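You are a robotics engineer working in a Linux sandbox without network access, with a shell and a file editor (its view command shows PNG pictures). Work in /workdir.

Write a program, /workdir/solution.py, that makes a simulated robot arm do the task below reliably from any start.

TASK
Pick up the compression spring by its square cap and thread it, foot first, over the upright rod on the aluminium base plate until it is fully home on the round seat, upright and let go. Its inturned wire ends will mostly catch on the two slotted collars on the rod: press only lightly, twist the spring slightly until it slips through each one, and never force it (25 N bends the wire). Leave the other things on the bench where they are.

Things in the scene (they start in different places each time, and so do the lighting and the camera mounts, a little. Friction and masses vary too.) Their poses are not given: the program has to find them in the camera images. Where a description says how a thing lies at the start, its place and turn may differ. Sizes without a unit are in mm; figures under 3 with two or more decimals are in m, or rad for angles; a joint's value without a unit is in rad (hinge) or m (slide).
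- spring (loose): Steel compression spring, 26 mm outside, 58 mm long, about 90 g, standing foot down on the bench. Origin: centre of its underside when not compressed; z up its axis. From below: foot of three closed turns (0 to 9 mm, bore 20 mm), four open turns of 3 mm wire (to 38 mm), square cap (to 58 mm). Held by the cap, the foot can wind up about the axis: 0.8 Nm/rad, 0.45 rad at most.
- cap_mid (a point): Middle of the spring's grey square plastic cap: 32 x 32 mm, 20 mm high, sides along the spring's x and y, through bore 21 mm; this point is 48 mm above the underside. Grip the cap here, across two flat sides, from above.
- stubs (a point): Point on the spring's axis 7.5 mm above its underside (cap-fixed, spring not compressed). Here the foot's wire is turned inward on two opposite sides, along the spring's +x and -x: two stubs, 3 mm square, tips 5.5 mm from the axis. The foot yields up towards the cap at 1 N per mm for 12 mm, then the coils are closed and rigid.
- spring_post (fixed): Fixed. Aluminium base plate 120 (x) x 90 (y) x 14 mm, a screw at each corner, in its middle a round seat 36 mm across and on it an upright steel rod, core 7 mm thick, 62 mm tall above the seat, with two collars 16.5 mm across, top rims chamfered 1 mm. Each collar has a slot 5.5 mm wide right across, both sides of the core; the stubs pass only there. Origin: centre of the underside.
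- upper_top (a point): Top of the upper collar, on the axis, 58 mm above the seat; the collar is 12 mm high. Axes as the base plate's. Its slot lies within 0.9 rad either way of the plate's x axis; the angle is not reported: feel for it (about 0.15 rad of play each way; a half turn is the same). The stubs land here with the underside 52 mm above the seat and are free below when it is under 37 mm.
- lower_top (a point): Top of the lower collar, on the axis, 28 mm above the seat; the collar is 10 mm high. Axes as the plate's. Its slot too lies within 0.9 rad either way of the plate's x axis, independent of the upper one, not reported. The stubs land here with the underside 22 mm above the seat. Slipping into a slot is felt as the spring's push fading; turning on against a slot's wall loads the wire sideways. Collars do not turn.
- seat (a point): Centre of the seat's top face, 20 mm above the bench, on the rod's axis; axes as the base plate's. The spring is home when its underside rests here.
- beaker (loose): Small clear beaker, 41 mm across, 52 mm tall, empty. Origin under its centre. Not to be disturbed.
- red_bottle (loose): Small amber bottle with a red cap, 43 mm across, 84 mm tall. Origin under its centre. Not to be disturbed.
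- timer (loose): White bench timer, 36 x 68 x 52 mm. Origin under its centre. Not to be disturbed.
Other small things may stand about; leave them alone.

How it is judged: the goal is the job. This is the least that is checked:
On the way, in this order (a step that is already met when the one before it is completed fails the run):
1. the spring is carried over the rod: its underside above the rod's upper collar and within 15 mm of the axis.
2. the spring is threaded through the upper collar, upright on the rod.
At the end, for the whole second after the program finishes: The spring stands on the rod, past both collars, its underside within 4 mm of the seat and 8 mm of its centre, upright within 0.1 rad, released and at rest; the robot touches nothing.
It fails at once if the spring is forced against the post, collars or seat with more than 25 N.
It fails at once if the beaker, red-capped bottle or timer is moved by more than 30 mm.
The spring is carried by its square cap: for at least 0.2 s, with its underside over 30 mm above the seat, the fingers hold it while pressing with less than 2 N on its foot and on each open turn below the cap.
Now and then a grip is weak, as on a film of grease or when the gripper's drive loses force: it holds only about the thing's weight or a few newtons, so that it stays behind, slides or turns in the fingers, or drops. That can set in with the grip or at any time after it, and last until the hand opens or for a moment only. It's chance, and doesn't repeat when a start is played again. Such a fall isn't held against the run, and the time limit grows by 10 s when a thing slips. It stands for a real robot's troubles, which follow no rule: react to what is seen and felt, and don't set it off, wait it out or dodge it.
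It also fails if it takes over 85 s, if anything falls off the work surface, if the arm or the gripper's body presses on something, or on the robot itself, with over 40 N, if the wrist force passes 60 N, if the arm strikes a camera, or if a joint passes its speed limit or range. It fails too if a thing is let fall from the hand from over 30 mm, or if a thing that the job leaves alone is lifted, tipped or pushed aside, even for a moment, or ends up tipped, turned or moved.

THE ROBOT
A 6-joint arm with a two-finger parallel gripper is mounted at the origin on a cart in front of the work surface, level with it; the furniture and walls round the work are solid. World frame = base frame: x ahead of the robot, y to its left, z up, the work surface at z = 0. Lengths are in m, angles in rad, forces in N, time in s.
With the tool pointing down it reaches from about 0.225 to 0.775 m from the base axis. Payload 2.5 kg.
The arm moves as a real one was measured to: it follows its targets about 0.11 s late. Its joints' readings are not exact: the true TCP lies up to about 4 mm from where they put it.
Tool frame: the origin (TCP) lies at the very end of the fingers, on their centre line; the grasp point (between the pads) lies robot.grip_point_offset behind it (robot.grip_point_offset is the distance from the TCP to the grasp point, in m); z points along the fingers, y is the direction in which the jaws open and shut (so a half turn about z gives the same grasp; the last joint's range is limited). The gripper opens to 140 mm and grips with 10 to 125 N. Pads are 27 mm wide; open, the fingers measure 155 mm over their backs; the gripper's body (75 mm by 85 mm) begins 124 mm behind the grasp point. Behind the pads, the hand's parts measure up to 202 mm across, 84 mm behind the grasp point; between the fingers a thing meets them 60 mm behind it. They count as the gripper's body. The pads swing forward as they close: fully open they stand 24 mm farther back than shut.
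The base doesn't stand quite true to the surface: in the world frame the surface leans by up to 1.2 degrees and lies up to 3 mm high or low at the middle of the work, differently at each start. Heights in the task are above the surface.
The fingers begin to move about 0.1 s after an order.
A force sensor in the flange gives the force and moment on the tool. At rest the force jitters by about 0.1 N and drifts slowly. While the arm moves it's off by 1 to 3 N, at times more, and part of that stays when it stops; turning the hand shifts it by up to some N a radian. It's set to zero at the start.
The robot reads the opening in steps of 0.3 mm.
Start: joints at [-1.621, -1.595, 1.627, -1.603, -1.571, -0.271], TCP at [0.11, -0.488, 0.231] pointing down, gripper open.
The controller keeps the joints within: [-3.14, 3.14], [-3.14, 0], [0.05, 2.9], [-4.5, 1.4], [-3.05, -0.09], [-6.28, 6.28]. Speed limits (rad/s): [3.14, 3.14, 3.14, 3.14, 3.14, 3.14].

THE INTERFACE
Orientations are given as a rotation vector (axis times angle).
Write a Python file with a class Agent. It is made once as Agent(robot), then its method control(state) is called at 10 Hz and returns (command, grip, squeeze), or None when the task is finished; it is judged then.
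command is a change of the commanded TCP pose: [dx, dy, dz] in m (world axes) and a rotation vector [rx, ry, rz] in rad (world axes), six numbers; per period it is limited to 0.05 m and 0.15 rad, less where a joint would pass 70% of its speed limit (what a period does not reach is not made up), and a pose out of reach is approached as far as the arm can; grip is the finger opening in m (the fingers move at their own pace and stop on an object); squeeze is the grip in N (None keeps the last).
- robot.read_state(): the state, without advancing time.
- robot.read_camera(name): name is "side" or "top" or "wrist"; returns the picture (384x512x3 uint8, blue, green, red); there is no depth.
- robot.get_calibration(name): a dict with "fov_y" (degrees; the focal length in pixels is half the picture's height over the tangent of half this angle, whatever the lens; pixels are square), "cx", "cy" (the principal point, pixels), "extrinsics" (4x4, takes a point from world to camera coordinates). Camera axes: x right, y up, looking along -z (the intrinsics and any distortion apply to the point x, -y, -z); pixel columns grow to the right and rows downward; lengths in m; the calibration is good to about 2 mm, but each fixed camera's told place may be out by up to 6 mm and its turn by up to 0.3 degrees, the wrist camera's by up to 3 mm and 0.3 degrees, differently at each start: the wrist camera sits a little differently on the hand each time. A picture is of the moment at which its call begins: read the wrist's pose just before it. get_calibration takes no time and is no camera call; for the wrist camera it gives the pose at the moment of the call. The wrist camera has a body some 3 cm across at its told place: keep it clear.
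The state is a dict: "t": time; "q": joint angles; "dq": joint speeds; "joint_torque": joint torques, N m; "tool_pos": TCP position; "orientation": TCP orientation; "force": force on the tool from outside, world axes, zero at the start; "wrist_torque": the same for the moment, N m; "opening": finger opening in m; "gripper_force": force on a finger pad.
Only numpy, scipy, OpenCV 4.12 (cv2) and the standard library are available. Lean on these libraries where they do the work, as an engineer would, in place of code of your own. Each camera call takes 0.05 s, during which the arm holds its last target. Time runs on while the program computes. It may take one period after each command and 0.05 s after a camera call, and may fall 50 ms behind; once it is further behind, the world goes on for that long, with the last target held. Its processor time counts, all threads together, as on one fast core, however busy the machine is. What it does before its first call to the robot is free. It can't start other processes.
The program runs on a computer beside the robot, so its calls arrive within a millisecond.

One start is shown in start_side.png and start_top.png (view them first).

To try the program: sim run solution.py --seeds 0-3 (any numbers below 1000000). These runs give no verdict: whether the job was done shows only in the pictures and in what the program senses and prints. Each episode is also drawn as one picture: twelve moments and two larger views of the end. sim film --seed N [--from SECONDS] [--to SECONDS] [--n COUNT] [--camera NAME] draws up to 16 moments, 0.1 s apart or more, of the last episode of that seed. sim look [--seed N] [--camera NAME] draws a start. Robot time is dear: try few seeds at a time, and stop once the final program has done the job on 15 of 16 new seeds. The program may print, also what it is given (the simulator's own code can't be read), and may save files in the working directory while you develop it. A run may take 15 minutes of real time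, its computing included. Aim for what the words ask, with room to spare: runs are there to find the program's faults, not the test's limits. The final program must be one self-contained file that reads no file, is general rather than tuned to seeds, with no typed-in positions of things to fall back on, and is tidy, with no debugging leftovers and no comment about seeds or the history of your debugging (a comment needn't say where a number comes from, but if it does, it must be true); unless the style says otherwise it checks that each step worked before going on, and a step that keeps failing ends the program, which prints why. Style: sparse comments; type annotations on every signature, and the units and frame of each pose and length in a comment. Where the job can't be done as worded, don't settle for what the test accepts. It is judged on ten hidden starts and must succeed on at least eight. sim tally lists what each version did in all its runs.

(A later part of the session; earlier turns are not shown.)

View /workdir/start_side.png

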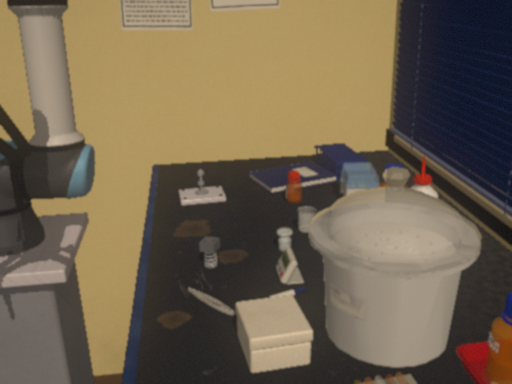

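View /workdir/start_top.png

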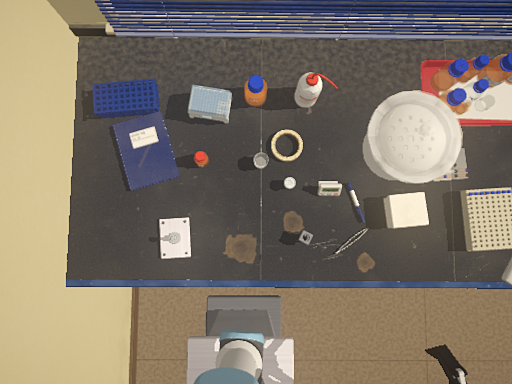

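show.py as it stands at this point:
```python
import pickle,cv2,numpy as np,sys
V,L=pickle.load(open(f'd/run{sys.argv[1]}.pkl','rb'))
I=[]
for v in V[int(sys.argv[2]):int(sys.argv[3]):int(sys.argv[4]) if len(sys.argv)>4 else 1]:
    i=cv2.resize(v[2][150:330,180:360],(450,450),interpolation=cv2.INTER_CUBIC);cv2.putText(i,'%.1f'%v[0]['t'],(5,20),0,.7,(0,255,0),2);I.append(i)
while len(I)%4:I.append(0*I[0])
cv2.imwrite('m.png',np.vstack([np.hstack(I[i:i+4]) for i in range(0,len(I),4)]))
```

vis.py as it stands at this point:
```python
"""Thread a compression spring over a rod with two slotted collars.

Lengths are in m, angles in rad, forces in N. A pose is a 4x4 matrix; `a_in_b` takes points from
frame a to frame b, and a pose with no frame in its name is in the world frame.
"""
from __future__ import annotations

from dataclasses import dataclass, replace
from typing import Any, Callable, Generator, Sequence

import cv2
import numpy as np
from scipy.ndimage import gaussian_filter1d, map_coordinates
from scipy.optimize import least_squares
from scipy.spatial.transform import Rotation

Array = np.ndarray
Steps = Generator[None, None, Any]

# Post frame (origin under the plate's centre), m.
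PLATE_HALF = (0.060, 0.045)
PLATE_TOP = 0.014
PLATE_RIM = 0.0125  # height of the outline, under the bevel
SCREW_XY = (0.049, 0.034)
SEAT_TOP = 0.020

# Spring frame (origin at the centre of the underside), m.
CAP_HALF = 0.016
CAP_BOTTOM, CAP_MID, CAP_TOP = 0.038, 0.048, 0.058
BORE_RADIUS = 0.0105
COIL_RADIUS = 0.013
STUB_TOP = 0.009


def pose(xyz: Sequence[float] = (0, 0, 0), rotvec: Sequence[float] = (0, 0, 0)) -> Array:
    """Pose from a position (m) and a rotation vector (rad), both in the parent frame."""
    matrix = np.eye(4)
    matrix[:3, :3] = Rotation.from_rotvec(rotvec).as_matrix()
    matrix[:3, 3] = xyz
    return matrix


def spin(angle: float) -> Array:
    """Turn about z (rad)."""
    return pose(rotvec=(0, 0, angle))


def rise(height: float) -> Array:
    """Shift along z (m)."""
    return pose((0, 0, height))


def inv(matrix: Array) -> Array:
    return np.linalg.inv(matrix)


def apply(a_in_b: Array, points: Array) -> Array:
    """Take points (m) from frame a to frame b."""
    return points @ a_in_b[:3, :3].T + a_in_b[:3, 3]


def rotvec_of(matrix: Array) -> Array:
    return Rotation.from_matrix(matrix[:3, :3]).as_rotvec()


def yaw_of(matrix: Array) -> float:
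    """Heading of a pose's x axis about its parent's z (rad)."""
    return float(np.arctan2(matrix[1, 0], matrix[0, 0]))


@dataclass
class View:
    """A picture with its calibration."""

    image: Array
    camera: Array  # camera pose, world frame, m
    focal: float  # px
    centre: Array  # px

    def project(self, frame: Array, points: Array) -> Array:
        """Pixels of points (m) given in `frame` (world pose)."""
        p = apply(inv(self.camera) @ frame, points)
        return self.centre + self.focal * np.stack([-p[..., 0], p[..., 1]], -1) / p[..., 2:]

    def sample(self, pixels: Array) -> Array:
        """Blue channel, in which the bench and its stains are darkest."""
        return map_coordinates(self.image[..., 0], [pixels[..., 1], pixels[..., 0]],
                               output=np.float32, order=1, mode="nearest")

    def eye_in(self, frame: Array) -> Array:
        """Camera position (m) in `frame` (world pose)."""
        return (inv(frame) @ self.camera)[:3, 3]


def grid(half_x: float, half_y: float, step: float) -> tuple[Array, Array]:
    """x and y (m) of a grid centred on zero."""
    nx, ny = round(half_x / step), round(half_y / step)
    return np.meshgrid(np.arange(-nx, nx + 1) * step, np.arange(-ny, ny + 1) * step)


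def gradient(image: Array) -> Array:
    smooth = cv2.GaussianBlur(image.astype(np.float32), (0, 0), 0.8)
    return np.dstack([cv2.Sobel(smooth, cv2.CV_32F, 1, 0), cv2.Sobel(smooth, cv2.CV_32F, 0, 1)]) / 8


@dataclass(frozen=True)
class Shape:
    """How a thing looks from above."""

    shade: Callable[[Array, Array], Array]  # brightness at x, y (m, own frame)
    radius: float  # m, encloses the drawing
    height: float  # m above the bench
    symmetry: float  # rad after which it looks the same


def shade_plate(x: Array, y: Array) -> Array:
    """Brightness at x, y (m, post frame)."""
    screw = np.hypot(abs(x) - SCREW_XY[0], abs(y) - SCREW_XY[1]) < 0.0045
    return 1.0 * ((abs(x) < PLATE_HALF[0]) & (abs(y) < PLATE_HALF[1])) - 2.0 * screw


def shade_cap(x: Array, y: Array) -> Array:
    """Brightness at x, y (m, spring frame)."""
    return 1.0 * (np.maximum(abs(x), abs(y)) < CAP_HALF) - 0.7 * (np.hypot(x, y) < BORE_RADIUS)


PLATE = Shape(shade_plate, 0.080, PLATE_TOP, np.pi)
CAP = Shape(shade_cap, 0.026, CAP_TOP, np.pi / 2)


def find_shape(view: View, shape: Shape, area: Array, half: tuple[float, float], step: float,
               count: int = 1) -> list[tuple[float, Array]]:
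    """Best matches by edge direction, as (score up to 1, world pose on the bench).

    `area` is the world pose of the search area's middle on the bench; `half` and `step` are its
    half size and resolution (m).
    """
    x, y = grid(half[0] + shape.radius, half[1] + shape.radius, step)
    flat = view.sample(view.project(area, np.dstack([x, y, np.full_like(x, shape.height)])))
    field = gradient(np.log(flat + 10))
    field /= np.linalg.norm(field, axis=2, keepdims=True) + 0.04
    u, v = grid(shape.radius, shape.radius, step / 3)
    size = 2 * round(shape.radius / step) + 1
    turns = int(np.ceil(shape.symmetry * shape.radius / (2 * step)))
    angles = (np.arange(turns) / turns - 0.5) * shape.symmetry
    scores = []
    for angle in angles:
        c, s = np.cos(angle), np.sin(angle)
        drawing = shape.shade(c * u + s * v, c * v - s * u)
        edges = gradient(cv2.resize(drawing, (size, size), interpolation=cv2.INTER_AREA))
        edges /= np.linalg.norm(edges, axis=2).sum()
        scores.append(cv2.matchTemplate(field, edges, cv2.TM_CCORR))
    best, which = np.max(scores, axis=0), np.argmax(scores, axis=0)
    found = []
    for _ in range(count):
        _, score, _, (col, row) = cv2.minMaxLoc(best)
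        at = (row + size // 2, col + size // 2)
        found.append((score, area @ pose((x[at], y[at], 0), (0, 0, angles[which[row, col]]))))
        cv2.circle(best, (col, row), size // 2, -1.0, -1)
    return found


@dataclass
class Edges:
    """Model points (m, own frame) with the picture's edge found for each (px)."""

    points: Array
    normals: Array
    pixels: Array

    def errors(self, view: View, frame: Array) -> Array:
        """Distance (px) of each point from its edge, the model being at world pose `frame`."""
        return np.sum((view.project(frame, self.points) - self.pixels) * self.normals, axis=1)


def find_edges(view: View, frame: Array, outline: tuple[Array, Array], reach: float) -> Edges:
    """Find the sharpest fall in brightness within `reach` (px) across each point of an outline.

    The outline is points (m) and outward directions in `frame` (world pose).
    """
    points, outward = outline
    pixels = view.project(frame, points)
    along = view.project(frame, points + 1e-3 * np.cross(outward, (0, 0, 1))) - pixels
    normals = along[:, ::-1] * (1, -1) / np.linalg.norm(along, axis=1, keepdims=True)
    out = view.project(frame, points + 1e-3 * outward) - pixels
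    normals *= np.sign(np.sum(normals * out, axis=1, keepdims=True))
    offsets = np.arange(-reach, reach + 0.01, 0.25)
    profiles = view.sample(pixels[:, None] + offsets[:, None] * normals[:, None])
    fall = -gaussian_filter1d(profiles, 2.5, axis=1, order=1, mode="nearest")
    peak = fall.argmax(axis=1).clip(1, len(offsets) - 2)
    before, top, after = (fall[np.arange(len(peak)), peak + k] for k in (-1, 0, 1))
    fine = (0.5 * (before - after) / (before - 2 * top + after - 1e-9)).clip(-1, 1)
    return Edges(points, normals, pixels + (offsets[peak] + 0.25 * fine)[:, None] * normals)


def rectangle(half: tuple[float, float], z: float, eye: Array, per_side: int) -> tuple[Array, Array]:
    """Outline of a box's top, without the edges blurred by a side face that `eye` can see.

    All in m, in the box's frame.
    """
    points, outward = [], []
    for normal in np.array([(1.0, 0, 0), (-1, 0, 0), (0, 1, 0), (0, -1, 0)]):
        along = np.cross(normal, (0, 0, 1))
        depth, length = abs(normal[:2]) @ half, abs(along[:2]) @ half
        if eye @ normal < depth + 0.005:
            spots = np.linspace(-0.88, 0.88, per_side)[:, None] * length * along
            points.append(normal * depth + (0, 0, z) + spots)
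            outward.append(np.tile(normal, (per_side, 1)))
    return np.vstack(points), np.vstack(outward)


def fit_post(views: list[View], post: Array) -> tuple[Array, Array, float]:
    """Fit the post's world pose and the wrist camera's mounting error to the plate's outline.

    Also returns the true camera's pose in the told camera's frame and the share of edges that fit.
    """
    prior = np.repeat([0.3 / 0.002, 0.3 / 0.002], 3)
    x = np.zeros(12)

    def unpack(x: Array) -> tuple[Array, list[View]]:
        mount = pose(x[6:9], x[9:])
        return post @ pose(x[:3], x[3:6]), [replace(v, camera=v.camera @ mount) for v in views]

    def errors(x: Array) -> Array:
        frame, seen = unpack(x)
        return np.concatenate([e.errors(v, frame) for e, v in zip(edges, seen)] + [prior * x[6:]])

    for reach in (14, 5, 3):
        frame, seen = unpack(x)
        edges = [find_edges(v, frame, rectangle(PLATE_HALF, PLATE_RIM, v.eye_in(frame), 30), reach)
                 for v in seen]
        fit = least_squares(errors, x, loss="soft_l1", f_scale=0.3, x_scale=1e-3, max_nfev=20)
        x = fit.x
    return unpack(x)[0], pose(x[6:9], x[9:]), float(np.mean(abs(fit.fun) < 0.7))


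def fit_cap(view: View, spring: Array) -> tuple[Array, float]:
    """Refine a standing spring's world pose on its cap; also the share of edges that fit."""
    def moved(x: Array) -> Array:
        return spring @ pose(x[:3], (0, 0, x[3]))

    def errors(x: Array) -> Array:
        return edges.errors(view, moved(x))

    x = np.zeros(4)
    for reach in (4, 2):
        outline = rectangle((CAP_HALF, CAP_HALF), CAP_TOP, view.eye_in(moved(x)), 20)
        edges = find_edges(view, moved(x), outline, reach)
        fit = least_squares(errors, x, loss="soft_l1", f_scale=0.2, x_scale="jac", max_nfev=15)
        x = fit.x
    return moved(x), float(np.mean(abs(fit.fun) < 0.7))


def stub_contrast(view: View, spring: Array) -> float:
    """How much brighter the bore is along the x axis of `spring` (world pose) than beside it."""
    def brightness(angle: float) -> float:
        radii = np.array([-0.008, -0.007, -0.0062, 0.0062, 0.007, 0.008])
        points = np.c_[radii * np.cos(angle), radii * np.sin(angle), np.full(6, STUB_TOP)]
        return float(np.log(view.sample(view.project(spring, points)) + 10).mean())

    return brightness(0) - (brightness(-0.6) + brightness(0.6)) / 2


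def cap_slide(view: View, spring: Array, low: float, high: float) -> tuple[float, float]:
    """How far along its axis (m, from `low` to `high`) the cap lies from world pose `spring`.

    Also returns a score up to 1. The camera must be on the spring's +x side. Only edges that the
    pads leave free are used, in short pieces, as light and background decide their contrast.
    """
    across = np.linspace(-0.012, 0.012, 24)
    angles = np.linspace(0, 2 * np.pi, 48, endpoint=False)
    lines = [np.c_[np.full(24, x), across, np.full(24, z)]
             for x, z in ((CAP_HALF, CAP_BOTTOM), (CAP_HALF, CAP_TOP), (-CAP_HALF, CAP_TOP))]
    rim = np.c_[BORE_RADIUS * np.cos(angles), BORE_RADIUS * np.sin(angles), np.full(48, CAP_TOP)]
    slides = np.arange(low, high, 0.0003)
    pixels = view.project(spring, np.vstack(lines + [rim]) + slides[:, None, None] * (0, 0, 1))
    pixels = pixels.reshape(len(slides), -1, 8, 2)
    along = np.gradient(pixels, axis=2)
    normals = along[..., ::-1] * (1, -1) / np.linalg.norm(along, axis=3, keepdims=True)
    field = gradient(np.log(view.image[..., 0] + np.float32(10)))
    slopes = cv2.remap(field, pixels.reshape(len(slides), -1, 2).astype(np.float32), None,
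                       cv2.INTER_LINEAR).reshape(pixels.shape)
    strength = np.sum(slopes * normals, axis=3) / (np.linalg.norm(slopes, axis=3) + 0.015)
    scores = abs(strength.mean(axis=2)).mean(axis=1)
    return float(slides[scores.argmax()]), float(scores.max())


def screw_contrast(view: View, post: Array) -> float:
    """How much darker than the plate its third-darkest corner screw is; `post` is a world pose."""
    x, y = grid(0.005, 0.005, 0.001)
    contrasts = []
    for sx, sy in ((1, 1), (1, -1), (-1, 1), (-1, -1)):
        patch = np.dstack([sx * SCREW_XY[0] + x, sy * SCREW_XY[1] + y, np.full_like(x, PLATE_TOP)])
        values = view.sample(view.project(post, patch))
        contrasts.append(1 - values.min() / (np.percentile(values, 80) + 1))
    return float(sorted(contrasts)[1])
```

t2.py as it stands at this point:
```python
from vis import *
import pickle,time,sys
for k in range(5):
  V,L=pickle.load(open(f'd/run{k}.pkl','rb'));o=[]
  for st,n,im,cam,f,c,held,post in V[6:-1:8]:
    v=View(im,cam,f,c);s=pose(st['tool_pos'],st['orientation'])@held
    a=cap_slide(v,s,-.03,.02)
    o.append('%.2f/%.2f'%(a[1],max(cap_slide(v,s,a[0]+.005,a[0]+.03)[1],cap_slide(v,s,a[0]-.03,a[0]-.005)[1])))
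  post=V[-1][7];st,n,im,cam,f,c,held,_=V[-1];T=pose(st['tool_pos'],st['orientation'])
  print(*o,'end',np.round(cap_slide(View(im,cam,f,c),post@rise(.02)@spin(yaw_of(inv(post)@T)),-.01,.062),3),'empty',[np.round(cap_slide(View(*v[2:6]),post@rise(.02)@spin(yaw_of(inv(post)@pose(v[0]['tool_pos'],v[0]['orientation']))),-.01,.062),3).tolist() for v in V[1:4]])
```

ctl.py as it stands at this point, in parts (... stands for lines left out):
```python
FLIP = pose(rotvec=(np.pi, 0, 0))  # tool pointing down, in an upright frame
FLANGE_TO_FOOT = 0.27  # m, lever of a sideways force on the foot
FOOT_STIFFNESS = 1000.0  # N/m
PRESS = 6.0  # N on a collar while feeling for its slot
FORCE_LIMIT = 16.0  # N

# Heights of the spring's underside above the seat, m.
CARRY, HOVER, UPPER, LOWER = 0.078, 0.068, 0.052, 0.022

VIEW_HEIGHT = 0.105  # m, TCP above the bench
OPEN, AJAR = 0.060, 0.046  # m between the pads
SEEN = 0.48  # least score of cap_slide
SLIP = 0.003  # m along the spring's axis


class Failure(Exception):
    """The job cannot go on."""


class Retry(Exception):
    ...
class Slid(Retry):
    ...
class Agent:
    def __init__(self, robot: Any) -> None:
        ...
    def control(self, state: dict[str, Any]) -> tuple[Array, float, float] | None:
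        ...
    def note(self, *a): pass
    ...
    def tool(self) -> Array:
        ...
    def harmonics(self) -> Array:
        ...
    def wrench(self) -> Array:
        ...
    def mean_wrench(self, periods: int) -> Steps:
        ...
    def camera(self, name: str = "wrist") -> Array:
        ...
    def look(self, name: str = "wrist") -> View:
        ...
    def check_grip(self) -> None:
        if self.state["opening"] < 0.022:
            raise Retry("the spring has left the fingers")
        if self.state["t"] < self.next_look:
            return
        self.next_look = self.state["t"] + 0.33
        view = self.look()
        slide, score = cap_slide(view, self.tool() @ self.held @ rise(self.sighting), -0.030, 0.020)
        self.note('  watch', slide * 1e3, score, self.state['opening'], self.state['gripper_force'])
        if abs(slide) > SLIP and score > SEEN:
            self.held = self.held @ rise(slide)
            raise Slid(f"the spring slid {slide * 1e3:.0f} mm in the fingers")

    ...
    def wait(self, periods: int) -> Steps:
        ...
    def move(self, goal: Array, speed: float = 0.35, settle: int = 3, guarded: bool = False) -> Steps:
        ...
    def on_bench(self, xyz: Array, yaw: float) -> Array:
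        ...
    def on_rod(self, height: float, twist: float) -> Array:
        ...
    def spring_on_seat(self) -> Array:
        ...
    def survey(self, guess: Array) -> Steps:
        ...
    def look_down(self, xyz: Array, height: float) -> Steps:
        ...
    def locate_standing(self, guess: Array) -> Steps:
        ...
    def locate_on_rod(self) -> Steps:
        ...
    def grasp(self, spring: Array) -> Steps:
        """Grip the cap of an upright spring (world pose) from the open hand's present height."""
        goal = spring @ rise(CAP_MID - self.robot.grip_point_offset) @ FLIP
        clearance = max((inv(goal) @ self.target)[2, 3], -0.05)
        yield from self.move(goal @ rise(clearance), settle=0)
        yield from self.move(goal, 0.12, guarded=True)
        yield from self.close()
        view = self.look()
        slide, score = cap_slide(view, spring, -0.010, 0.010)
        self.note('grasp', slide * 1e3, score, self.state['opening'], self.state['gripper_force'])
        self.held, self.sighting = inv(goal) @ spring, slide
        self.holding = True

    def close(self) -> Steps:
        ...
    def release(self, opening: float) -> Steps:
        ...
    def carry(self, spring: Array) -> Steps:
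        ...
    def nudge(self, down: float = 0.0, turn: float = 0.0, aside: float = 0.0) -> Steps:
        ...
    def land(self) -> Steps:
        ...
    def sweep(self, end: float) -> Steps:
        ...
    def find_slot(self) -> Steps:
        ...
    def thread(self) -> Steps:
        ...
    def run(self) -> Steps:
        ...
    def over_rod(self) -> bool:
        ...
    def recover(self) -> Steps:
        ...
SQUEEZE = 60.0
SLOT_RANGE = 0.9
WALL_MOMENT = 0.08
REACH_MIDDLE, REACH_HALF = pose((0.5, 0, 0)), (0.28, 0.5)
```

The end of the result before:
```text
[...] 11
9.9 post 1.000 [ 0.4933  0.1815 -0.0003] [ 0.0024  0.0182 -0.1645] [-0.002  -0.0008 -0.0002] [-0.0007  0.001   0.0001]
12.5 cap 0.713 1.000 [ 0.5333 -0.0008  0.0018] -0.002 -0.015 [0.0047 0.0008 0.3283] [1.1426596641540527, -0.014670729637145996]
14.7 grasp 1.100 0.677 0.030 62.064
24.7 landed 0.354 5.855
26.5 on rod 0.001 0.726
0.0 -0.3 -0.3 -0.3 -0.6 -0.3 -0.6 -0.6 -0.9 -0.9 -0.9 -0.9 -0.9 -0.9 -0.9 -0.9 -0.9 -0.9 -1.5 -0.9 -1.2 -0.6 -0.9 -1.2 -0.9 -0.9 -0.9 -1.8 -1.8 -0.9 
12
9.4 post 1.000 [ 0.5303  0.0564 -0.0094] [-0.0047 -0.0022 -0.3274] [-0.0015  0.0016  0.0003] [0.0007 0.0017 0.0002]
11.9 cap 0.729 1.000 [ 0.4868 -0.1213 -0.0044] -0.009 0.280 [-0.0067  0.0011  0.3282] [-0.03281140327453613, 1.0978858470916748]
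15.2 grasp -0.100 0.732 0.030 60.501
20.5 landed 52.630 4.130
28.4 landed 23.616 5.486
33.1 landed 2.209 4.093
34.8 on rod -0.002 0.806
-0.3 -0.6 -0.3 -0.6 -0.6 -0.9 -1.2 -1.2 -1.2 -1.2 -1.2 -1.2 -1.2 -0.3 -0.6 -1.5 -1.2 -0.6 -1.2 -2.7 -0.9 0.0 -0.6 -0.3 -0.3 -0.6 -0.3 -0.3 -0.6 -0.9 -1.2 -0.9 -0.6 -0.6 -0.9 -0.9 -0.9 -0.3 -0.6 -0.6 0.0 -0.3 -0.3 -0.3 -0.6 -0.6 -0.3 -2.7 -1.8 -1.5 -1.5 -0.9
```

```bash
cd /workdir; python3 - <<'E'
s=open('vis.py').read()
def rep(a,b):
    global s
    assert a in s,a
    s=s.replace(a,b)
rep("    field = gradient(np.log(view.image[..., 0] + np.float32(10)))\n","    field = gradient(view.image[..., 0])\n")
rep('''    strength = np.sum(slopes * normals, axis=3) / (np.linalg.norm(slopes, axis=3) + 0.015)
    scores = abs(strength.mean(axis=2)).mean(axis=1)
''','''    strength = abs(np.sum(slopes * normals, axis=3).mean(axis=2))
    rival = maximum_filter1d(np.linalg.norm(slopes, axis=3).mean(axis=2), 21, axis=0)
    scores = (strength / (rival + 1.0)).mean(axis=1)
''')
rep('map_coordinates\n','map_coordinates, maximum_filter1d\n')
open('vis.py','w').write(s)
E
cat > t2.py <<'E'
from vis import *
import pickle,time,sys
for k in range(13):
  V,L=pickle.load(open(f'd/run{k}.pkl','rb'));o=[]
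  for st,n,im,cam,f,c,held,post in V[6:-1]:
    if st['opening']>.04: continue
    v=View(im,cam,f,c);s=pose(st['tool_pos'],st['orientation'])@held
    a=cap_slide(v,s,-.03,.02)
    o.append((a[0]*1e3,a[1],a[1]-max(cap_slide(v,s,a[0]+.005,a[0]+.03)[1],cap_slide(v,s,a[0]-.03,a[0]-.005)[1])))
  o=np.array(o)
  post=V[-1][7];st,n,im,cam,f,c,held,_=V[-1];T=pose(st['tool_pos'],st['orientation'])
  print(k,'dev %.1f %.1f'%((o[:,0]-o[0,0]).min(),(o[:,0]-o[0,0]).max()),'minscore %.2f margin %.2f'%(o[:,1].min(),o[:,2].min()),'end',np.round(cap_slide(View(im,cam,f,c),post@rise(.02)@spin(yaw_of(inv(post)@T)),-.01,.062),3),'empty',[round(cap_slide(View(*v[2:6]),post@rise(.02)@spin(yaw_of(inv(post)@pose(v[0]['tool_pos'],v[0]['orientation']))),-.01,.062)[1],2) for v in V[1:4]])
E
python3 t2.py; python3 show.py 8 5 17
```

View /workdir/m.png

```text
0 dev -0.9 0.0 minscore 0.69 margin 0.10 end [-0.     0.787] empty [0.45, 0.34, 0.4]
1 dev -1.5 0.0 minscore 0.51 margin 0.02 end [-0.001  0.755] empty [0.4, 0.32, 0.38]
2 dev -0.3 0.0 minscore 0.70 margin 0.09 end [0.002 0.787] empty [0.42, 0.42, 0.51]
3 dev -2.1 0.3 minscore 0.62 margin 0.01 end [0.001 0.874] empty [0.54, 0.5, 0.4]
4 dev -0.3 2.4 minscore 0.65 margin 0.06 end [-0.     0.789] empty [0.36, 0.34, 0.41]
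5 dev -0.3 0.0 minscore 0.63 margin 0.03 end [0.002 0.757] empty [0.47, 0.43, 0.41]
6 dev -0.3 0.0 minscore 0.71 margin 0.05 end [0.002 0.893] empty [0.38, 0.4, 0.32]
7 dev -0.6 0.6 minscore 0.68 margin 0.08 end [0.001 0.841] empty [0.46, 0.39, 0.43]
8 dev -3.6 0.0 minscore 0.70 margin 0.06 end [0.025 0.723] empty [0.42, 0.42, 0.46]
9 dev -1.2 0.0 minscore 0.69 margin 0.05 end [0.003 0.776] empty [0.37, 0.34, 0.37]
10 dev -1.2 0.0 minscore 0.68 margin 0.07 end [0.001 0.784] empty [0.42, 0.45, 0.35]
11 dev -0.3 0.0 minscore 0.66 margin 0.04 end [0.001 0.781] empty [0.4, 0.36, 0.39]
12 dev -0.6 0.0 minscore 0.69 margin 0.02 end [0.    0.802] empty [0.36, 0.36, 0.39]
```

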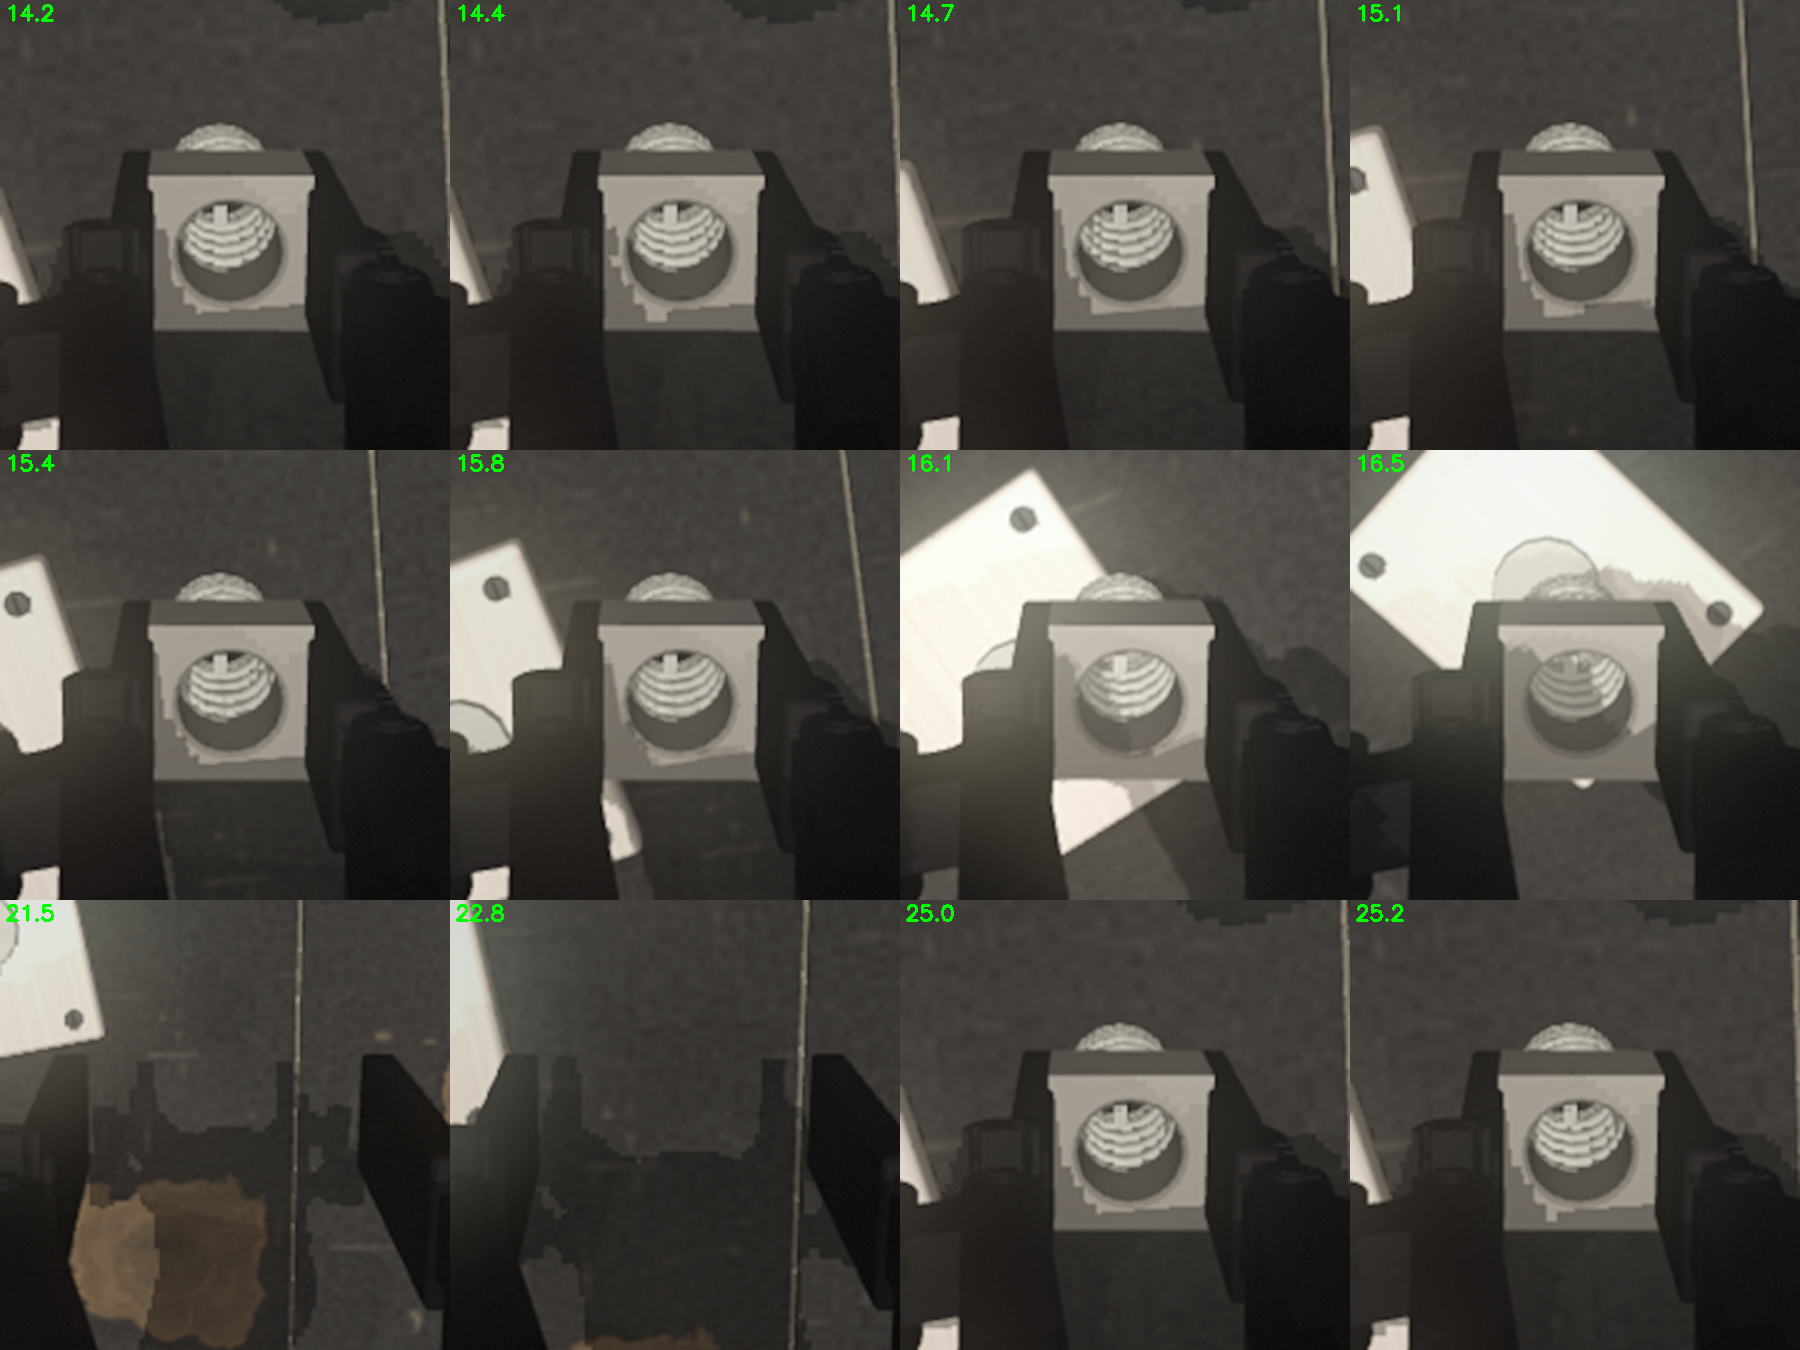

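```bash
cd /workdir; cat > t4.py <<'E'
import vis,pickle
from vis import *
s=open('vis.py').read().replace("    return float(slides[scores.argmax()])","    global DBG;DBG=strength/(rival+1)\n    return float(slides[scores.argmax()])");exec(s)
I=[]
for k,i in ((8,6),(8,12),(4,6),(4,40),(3,6),(3,40),(1,6),(1,30)):
    V,L=pickle.load(open(f'd/run{k}.pkl','rb'));st,n,im,cam,f,c,held,post=V[i]
    print(cap_slide(View(im,cam,f,c),pose(st['tool_pos'],st['orientation'])@held,-.02,.02))
    I+=[cv2.resize(DBG*255,(180,804),interpolation=0),np.full((804,10),255)]
cv2.imwrite('m.png',np.hstack(I))
E
python3 t4.py
```

View /workdir/m.png

```text
(0.0025000000000001237, 0.7360536092354778)
(0.0025000000000001237, 0.721585843739888)
(0.00010000000000011042, 0.7155496581611956)
(0.002200000000000122, 0.7294674253016584)
(0.00040000000000011207, 0.6767940239967769)
(-0.0004999999999998929, 0.6494601799315305)
(-0.02, 0.554322399509628)
(-0.0004999999999998929, 0.6257472733880146)
[ WARN:0@0.418] global loadsave.cpp:1063 imwrite_ Unsupported depth image for selected encoder is fallbacked to CV_8U.
```

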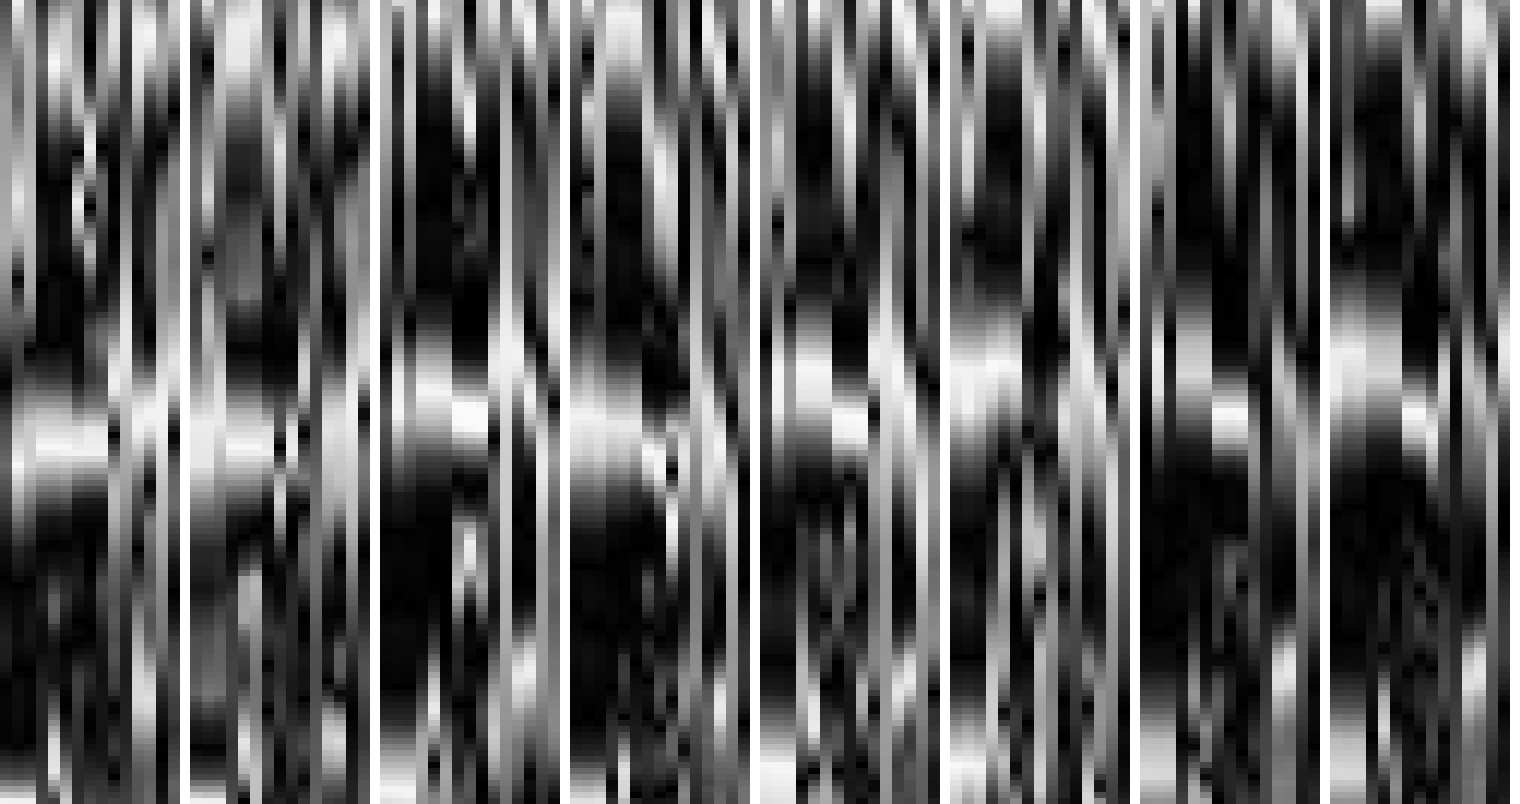

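```bash
cd /workdir; python3 - <<'E'
s=open('vis.py').read()
a=s.index("    across = np.linspace(-0.012");b=s.index("def screw_contrast")
s=s[:a]+'''    step, margin = 0.0004, 25
    across = np.linspace(-0.014, 0.014, 36)
    lines = np.vstack([np.c_[np.full(36, x), across, np.full(36, z)] for x, z in
                       ((CAP_HALF, CAP_BOTTOM), (CAP_HALF, CAP_TOP), (-CAP_HALF, CAP_TOP))])
    slides = np.arange(low - margin * step, high + margin * step, step)
    pixels = view.project(spring, lines + slides[:, None, None] * (0, 0, 1))
    along = pixels[0, 1] - pixels[0, 0]
    normal = along[::-1] * (1, -1) / np.linalg.norm(along)
    slopes = cv2.remap(gradient(view.image[..., 0]), pixels.astype(np.float32), None,
                       cv2.INTER_LINEAR).reshape(len(slides), -1, 12, 2)
    strength = abs((slopes @ normal).mean(axis=2))
    rival = maximum_filter1d(np.linalg.norm(slopes, axis=3).mean(axis=2), 2 * margin + 1, axis=0)
    scores = (strength / (rival + 1.5)).mean(axis=1)
    best = margin + scores[margin:-margin].argmax()
    return float(slides[best]), float(scores[best])


'''+s[b:]
open('vis.py','w').write(s)
E
sed -i 's/a\[0\]+.005/a[0]+.007/; s/a\[0\]-.005/a[0]-.007/' t2.py; python3 t2.py
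```

```text
0 dev -0.4 0.0 minscore 0.72 margin 0.21 end [0.    0.775] empty [0.43, 0.32, 0.35]
1 dev -1.6 0.0 minscore 0.51 margin 0.15 end [-0.001  0.832] empty [0.36, 0.39, 0.41]
2 dev 0.0 0.0 minscore 0.68 margin 0.21 end [0.002 0.901] empty [0.36, 0.33, 0.37]
3 dev -2.0 0.0 minscore 0.63 margin 0.00 end [0.001 0.854] empty [0.45, 0.37, 0.43]
4 dev -0.4 2.0 minscore 0.70 margin 0.10 end [-0.001  0.886] empty [0.29, 0.34, 0.31]
5 dev 0.0 0.4 minscore 0.59 margin 0.15 end [0.002 0.893] empty [0.51, 0.35, 0.36]
6 dev -0.4 0.4 minscore 0.72 margin 0.15 end [0.002 0.93 ] empty [0.38, 0.4, 0.37]
7 dev -0.4 2.0 minscore 0.64 margin 0.07 end [0.002 0.783] empty [0.41, 0.34, 0.32]
8 dev -3.6 0.0 minscore 0.74 margin 0.18 end [0.025 0.804] empty [0.37, 0.34, 0.44]
9 dev -0.8 0.0 minscore 0.68 margin 0.16 end [0.004 0.85 ] empty [0.29, 0.28, 0.35]
10 dev -1.2 0.4 minscore 0.68 margin 0.12 end [0.    0.885] empty [0.39, 0.34, 0.37]
11 dev 0.0 0.4 minscore 0.71 margin 0.26 end [0.001 0.829] empty [0.45, 0.37, 0.36]
12 dev -0.4 0.0 minscore 0.69 margin 0.15 end [0.    0.909] empty [0.29, 0.26, 0.41]
```

```bash
cd /workdir; python3 - <<'E'
s=open('ctl.py').read()
def rep(a,b):
    global s
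    assert a in s,a
    s=s.replace(a,b)
a=s.index("        view = self.look()\n        slide, score = cap_slide(view, self.tool()");b=s.index("            self.held = self.held @ rise(slide)")
s=s[:a]+'''        view = self.look()
        expected = self.tool() @ self.held @ rise(self.sighting)
        slide, score = cap_slide(view, expected, -0.030, 0.020)
        self.note('  watch', slide * 1e3, score, self.state['opening'], self.state['gripper_force'])
        if abs(slide) > SLIP and score > max(SEEN, cap_slide(view, expected, -0.002, 0.002)[1] + 0.15):
'''+s[b:]
rep('SEEN = 0.48','SEEN = 0.58');rep('SLIP = 0.003','SLIP = 0.004')
open('ctl.py','w').write(s)
E
cat > inj_drop.py <<'E'

Logged = Agent
class Agent(Logged):
    t0 = None
    def control(s, st):
        r = super().control(st)
        if s.t0 is None and s.holding and (inv(s.post) @ s.target @ s.held)[2, 3] > 0.097: s.t0 = st['t'] + DELAY
        if r is not None and s.t0 is not None and 0 < st['t'] - s.t0 < 0.3: r = (r[0], 0.04, r[2])
        return r
E
(cat vis.py ctl.py tail.py inj_drop.py; echo DELAY=0.5) > dev_drop.py; sim run dev_drop.py --seeds 20-22; tail -n 4 d/run1[345].txt
```

```text
seed 20: ran (48.0 s, 0.55 s of it while the program computed)
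  peaks (forces smoothed over 0.04 s; joint_speed as a share of its limit): {'wrist_N': 5.56, 'joint_speed': 0.39}
  printed:
    Trying again: the spring slid -30 mm in the fingers
    The spring is home.
    log 15
seed 21: ran (29.47 s, 0.62 s of it while the program computed)
  peaks (forces smoothed over 0.04 s; joint_speed as a share of its limit): {'wrist_N': 2.43, 'joint_speed': 0.39}
  printed:
    Trying again: the spring slid -5 mm in the fingers
    Trying again: the spring has left the fingers
    Giving up: lost
    log 14
seed 22: ran (22.42 s, 0.62 s of it while the program computed)
  peaks (forces smoothed over 0.04 s; joint_speed as a share of its limit): {'wrist_N': 2.13, 'joint_speed': 0.39}
  printed:
    Trying again: the spring has left the fingers
    Giving up: lost
    log 13
seed 20 drawn, picture: /workdir/pics/film_18_20.png
seed 21 drawn, picture: /workdir/pics/film_18_21.png
seed 22 drawn, picture: /workdir/pics/film_18_22.png
3 run
==> d/run13.txt <==
16.8   watch -30.000 0.554 0.040 0.000
17.0 RETRY the spring has left the fingers
19.4 search 0.433 [ 0.6945 -0.0792 -0.0087]
21.1 cap 0.316 0.362 [ 0.6706 -0.0803 -0.003 ] -0.008 -0.555 [0.0198 0.0136 0.3283] [-0.002884387969970703, 0.0040090084075927734]

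==> d/run14.txt <==
24.0   watch -17.200 0.456 0.040 0.000
24.4 RETRY the spring has left the fingers
26.7 search 0.356 [0.4022 0.1007 0.0009]
28.1 cap 0.142 0.800 [0.3914 0.0928 0.2619] 0.002 -0.230 [0.0147 0.0148 0.3284] [-0.006533145904541016, -0.02035832405090332]

==> d/run15.txt <==
44.9 landed 2.108 4.793
44.9 n [-0.211  -0.0284 -3.8915] 0.060 [-0.6933  0.0285  4.8636] [-1.0581 -0.246 ] 0.005
45.1   watch -0.400 0.825 0.030 62.164
46.6 on rod 0.003 0.874
```

```bash
cd /workdir; python3 -c "
import pickle,cv2,numpy as np
I=[]
for k in (13,14):
  V,L=pickle.load(open(f'd/run{k}.pkl','rb'));I.append(np.hstack([v[2] for v in V[-3:]]))
cv2.imwrite('m.png',np.vstack(I))"; grep -v ' n \[' d/run15.txt | head -30;  grep -v ' n \[' d/run14.txt
```

View /workdir/m.png

View /workdir/pics/film_18_21.png

```text
0.0 [(0.6537991762161255, 0.5942039489746094), (0.4184224605560303, 0.025029242038726807), (0.29983198642730713, 0.02043682336807251)] [0.6920607089996338, 0.5035189390182495, 0.48500943183898926]
9.7 post 1.000 [ 0.47    0.2144 -0.0069] [-0.0141 -0.0049  0.0217] [-0.0001 -0.     -0.    ] [0.0002 0.0003 0.0001]
12.8 cap 0.671 1.000 [ 0.5284 -0.1997  0.0029] -0.001 -0.197 [-0.0012 -0.0066  0.3283] [-0.07230067253112793, 0.8448529243469238]
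16.2 grasp 0.800 0.796 0.030 61.840
16.4   watch -0.000 0.803 0.030 61.796
16.7   watch -0.000 0.820 0.030 61.795
17.1   watch -0.000 0.827 0.030 61.797
17.4   watch -0.000 0.838 0.030 61.798
17.8   watch -0.000 0.826 0.030 61.795
18.1   watch -30.000 0.806 0.040 0.000
20.6 RETRY the spring slid -30 mm in the fingers
23.8 search 0.677 [ 0.5184 -0.1337 -0.0017]
25.0 cap 0.654 1.000 [ 0.5198 -0.1323  0.0019] -0.002 -0.379 [-0.0008 -0.0018  0.3283] [0.044661521911621094, 0.7760155200958252]
28.1 grasp 1.200 0.800 0.030 61.763
28.3   watch -0.000 0.804 0.030 61.729
28.6   watch -0.000 0.827 0.030 61.728
29.0   watch -0.000 0.865 0.030 61.729
29.4   watch -0.000 0.882 0.030 61.730
29.7   watch -0.000 0.865 0.030 61.729
30.1   watch -0.000 0.839 0.030 61.729
30.4   watch -0.000 0.850 0.030 61.728
30.8   watch -0.000 0.843 0.030 61.728
31.1   watch -0.000 0.830 0.030 61.740
31.4   watch -0.000 0.907 0.030 61.745
31.8   watch -0.000 0.904 0.030 61.747
32.1   watch -0.000 0.908 0.030 61.747
32.5   watch -0.000 0.908 0.030 61.748
32.9   watch -0.000 0.904 0.030 61.747
33.2   watch -0.000 0.905 0.030 61.747
33.5   watch -0.000 0.902 0.030 61.747
0.0 [(0.6718007326126099, 0.5043646097183228), (0.3999709486961365, 0.024942398071289062), (0.37388020753860474, 0.0176582932472229)] [0.8018922805786133, 0.49233269691467285, 0.4692876935005188]
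9.5 post 1.000 [ 0.4964  0.1279 -0.0019] [-0.0155  0.0244 -0.2836] [-0.0007 -0.0015 -0.0003] [0.0002 0.0011 0.0001]
12.2 cap 0.703 1.000 [ 0.56   -0.126   0.0061] -0.001 -0.391 [0.0034 0.0079 0.3284] [0.8093175888061523, -0.03604865074157715]
14.7 grasp 0.400 0.785 0.030 61.603
14.8   watch -0.000 0.783 0.030 61.732
15.2   watch -4.800 0.792 0.029 65.638
16.1 RETRY the spring slid -5 mm in the fingers
18.4 search 0.818 [ 0.5598 -0.1261 -0.0005]
19.7 cap 0.714 1.000 [ 0.5599 -0.1256  0.0061] -0.001 -0.383 [ 0.0003 -0.0003  0.3284] [0.8209965229034424, -0.01374053955078125]
22.1 grasp 0.000 0.734 0.030 61.597
22.3   watch -0.000 0.732 0.030 61.572
22.6   watch -0.400 0.744 0.030 61.518
23.0   watch -0.400 0.745 0.030 61.519
23.3   watch -0.400 0.754 0.030 61.520
23.7   watch -0.400 0.745 0.030 61.520
24.0   watch -17.200 0.456 0.040 0.000
24.4 RETRY the spring has left the fingers
26.7 search 0.356 [0.4022 0.1007 0.0009]
28.1 cap 0.142 0.800 [0.3914 0.0928 0.2619] 0.002 -0.230 [0.0147 0.0148 0.3284] [-0.006533145904541016, -0.02035832405090332]
```

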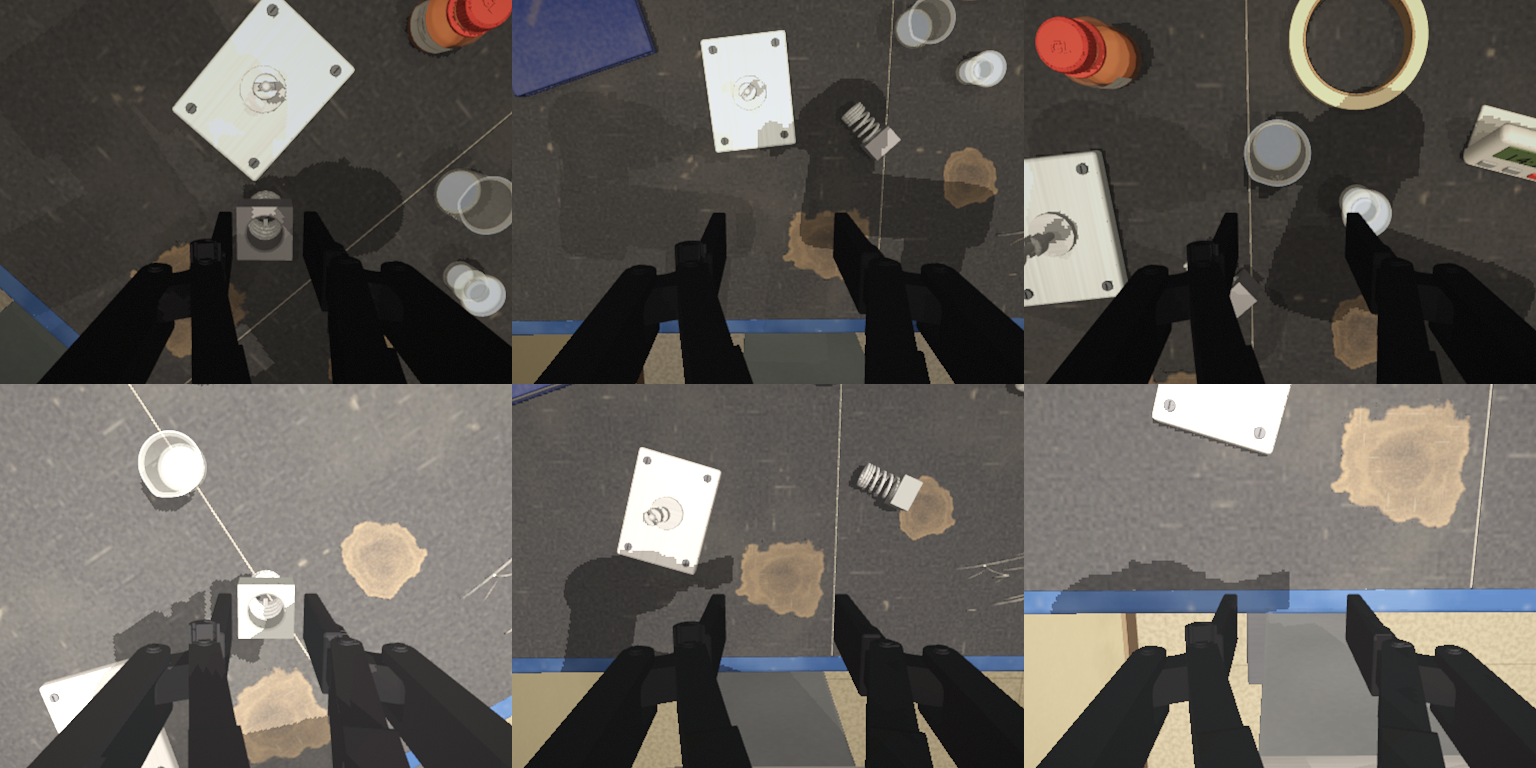

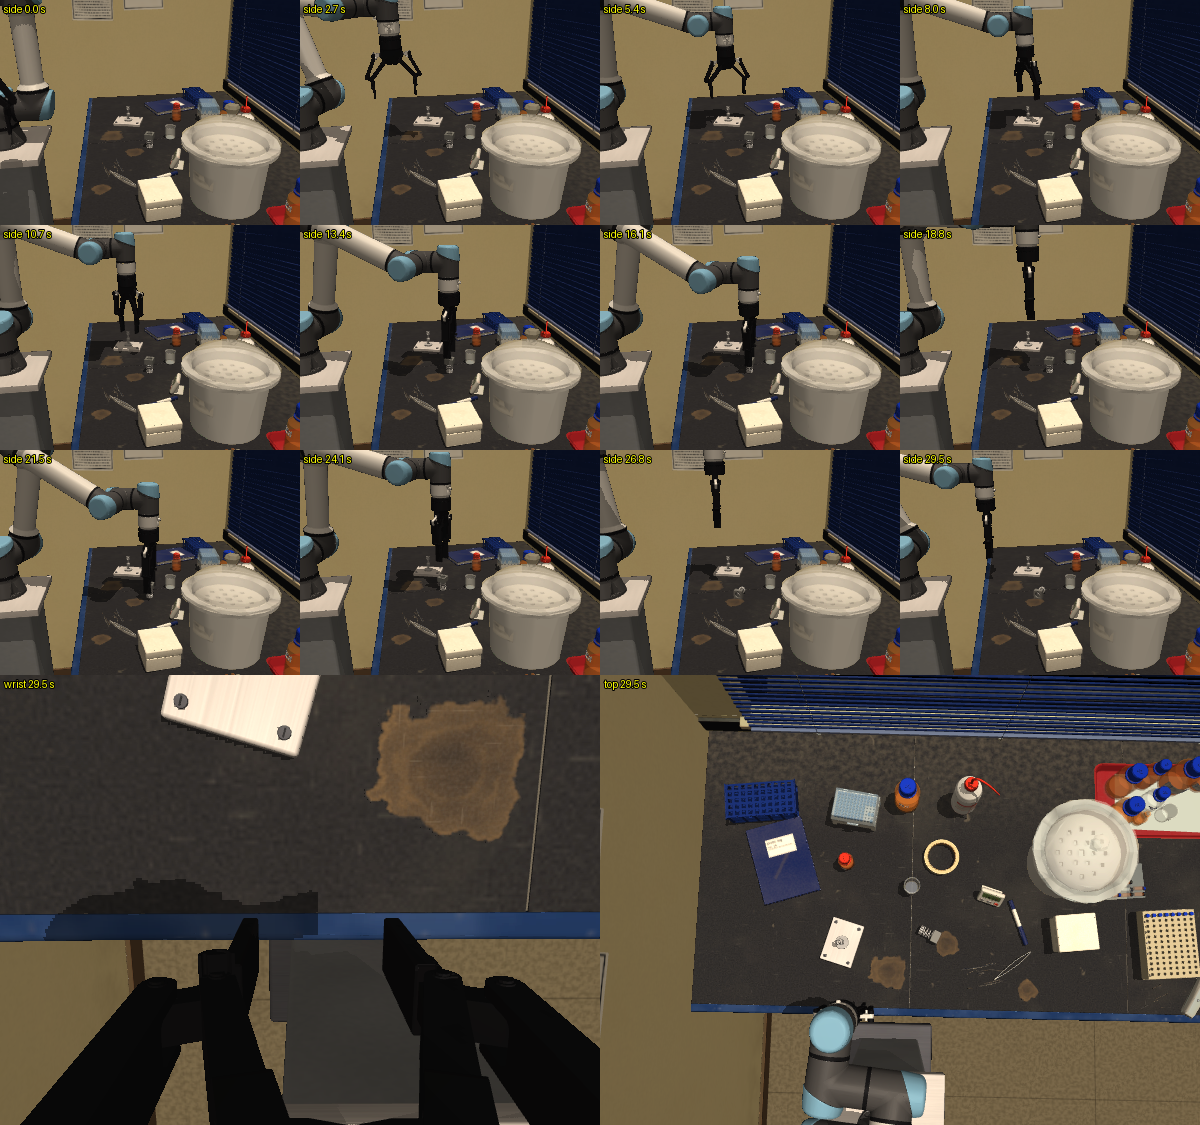

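```bash
cd /workdir; cat > t5.py <<'E'
from vis import *
import pickle,time
def shade_lying(x,y): return 1.0*((abs(x)<.029)&(abs(y)<np.where(x>.009,CAP_HALF,COIL_RADIUS)))
LY=Shape(shade_lying,.038,.022,2*np.pi)
for k,i in ((13,-2),(14,-2),(8,13),(15,11)):
    V,L=pickle.load(open(f'd/run{k}.pkl','rb'));v=View(*V[i][2:6]);post=V[i][7];print(V[i][0]['tool_pos'])
    a=post@pose((*v.eye_in(post)[:2],0),(0,0,-yaw_of(post)))
    for sh in (CAP,LY):
        t=time.time();F=find_shape(v,sh,a,(.14,.22),.002,3);print('%.2f'%(time.time()-t),[(round(s,2),*np.round([p[0,3],p[1,3],yaw_of(p)],3).tolist()) for s,p in F])
    s,p=find_shape(v,LY,F[0][1],(.015,.015),.001)[0];print(s,p[:2,3],yaw_of(p))
E
python3 t5.py
```

```text
[0.51665909 0.07179809 0.24310765]
0.04 [(0.5, 0.619, -0.135, -0.5), (0.43, 0.695, -0.079, 0.071), (0.38, 0.655, -0.063, -0.785)]
0.24 [(0.67, 0.557, -0.037, -2.304), (0.46, 0.629, 0.067, 0.209), (0.46, 0.661, -0.089, 1.571)]
0.5738500952720642 [ 0.55718707 -0.03647549] -2.356109112037801
[0.45876503 0.0173912  0.25051552]
0.04 [(0.36, 0.402, 0.101, -0.071), (0.35, 0.528, 0.085, -0.357), (0.33, 0.542, 0.131, -0.214)]
0.28 [(0.65, 0.526, -0.111, -1.989), (0.48, 0.532, 0.147, -0.314), (0.45, 0.516, 0.089, -0.209)]
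0.5479928255081177 [ 0.52528928 -0.1108819 ] -1.9892637038932164
[ 0.58195525 -0.01221463  0.24436373]
0.04 [(0.81, 0.648, -0.002, -0.071), (0.5, 0.62, -0.14, -0.785), (0.4, 0.712, -0.03, 0.357)]
0.28 [(0.47, 0.622, -0.14, -1.99), (0.46, 0.62, 0.06, 0.209), (0.45, 0.608, 0.118, 0.105)]
0.3961157202720642 [ 0.62199388 -0.14040425] -1.9372075896548804
[ 0.51953473 -0.13817504  0.12551914]
0.04 [(0.47, 0.611, -0.14, 0.071), (0.44, 0.521, -0.146, 0.5), (0.35, 0.409, -0.262, -0.5)]
0.28 [(0.49, 0.411, -0.254, -1.99), (0.48, 0.517, -0.164, 2.932), (0.46, 0.657, -0.25, -0.838)]
0.40951982140541077 [ 0.41011317 -0.25492229] -1.9374038037268133
```

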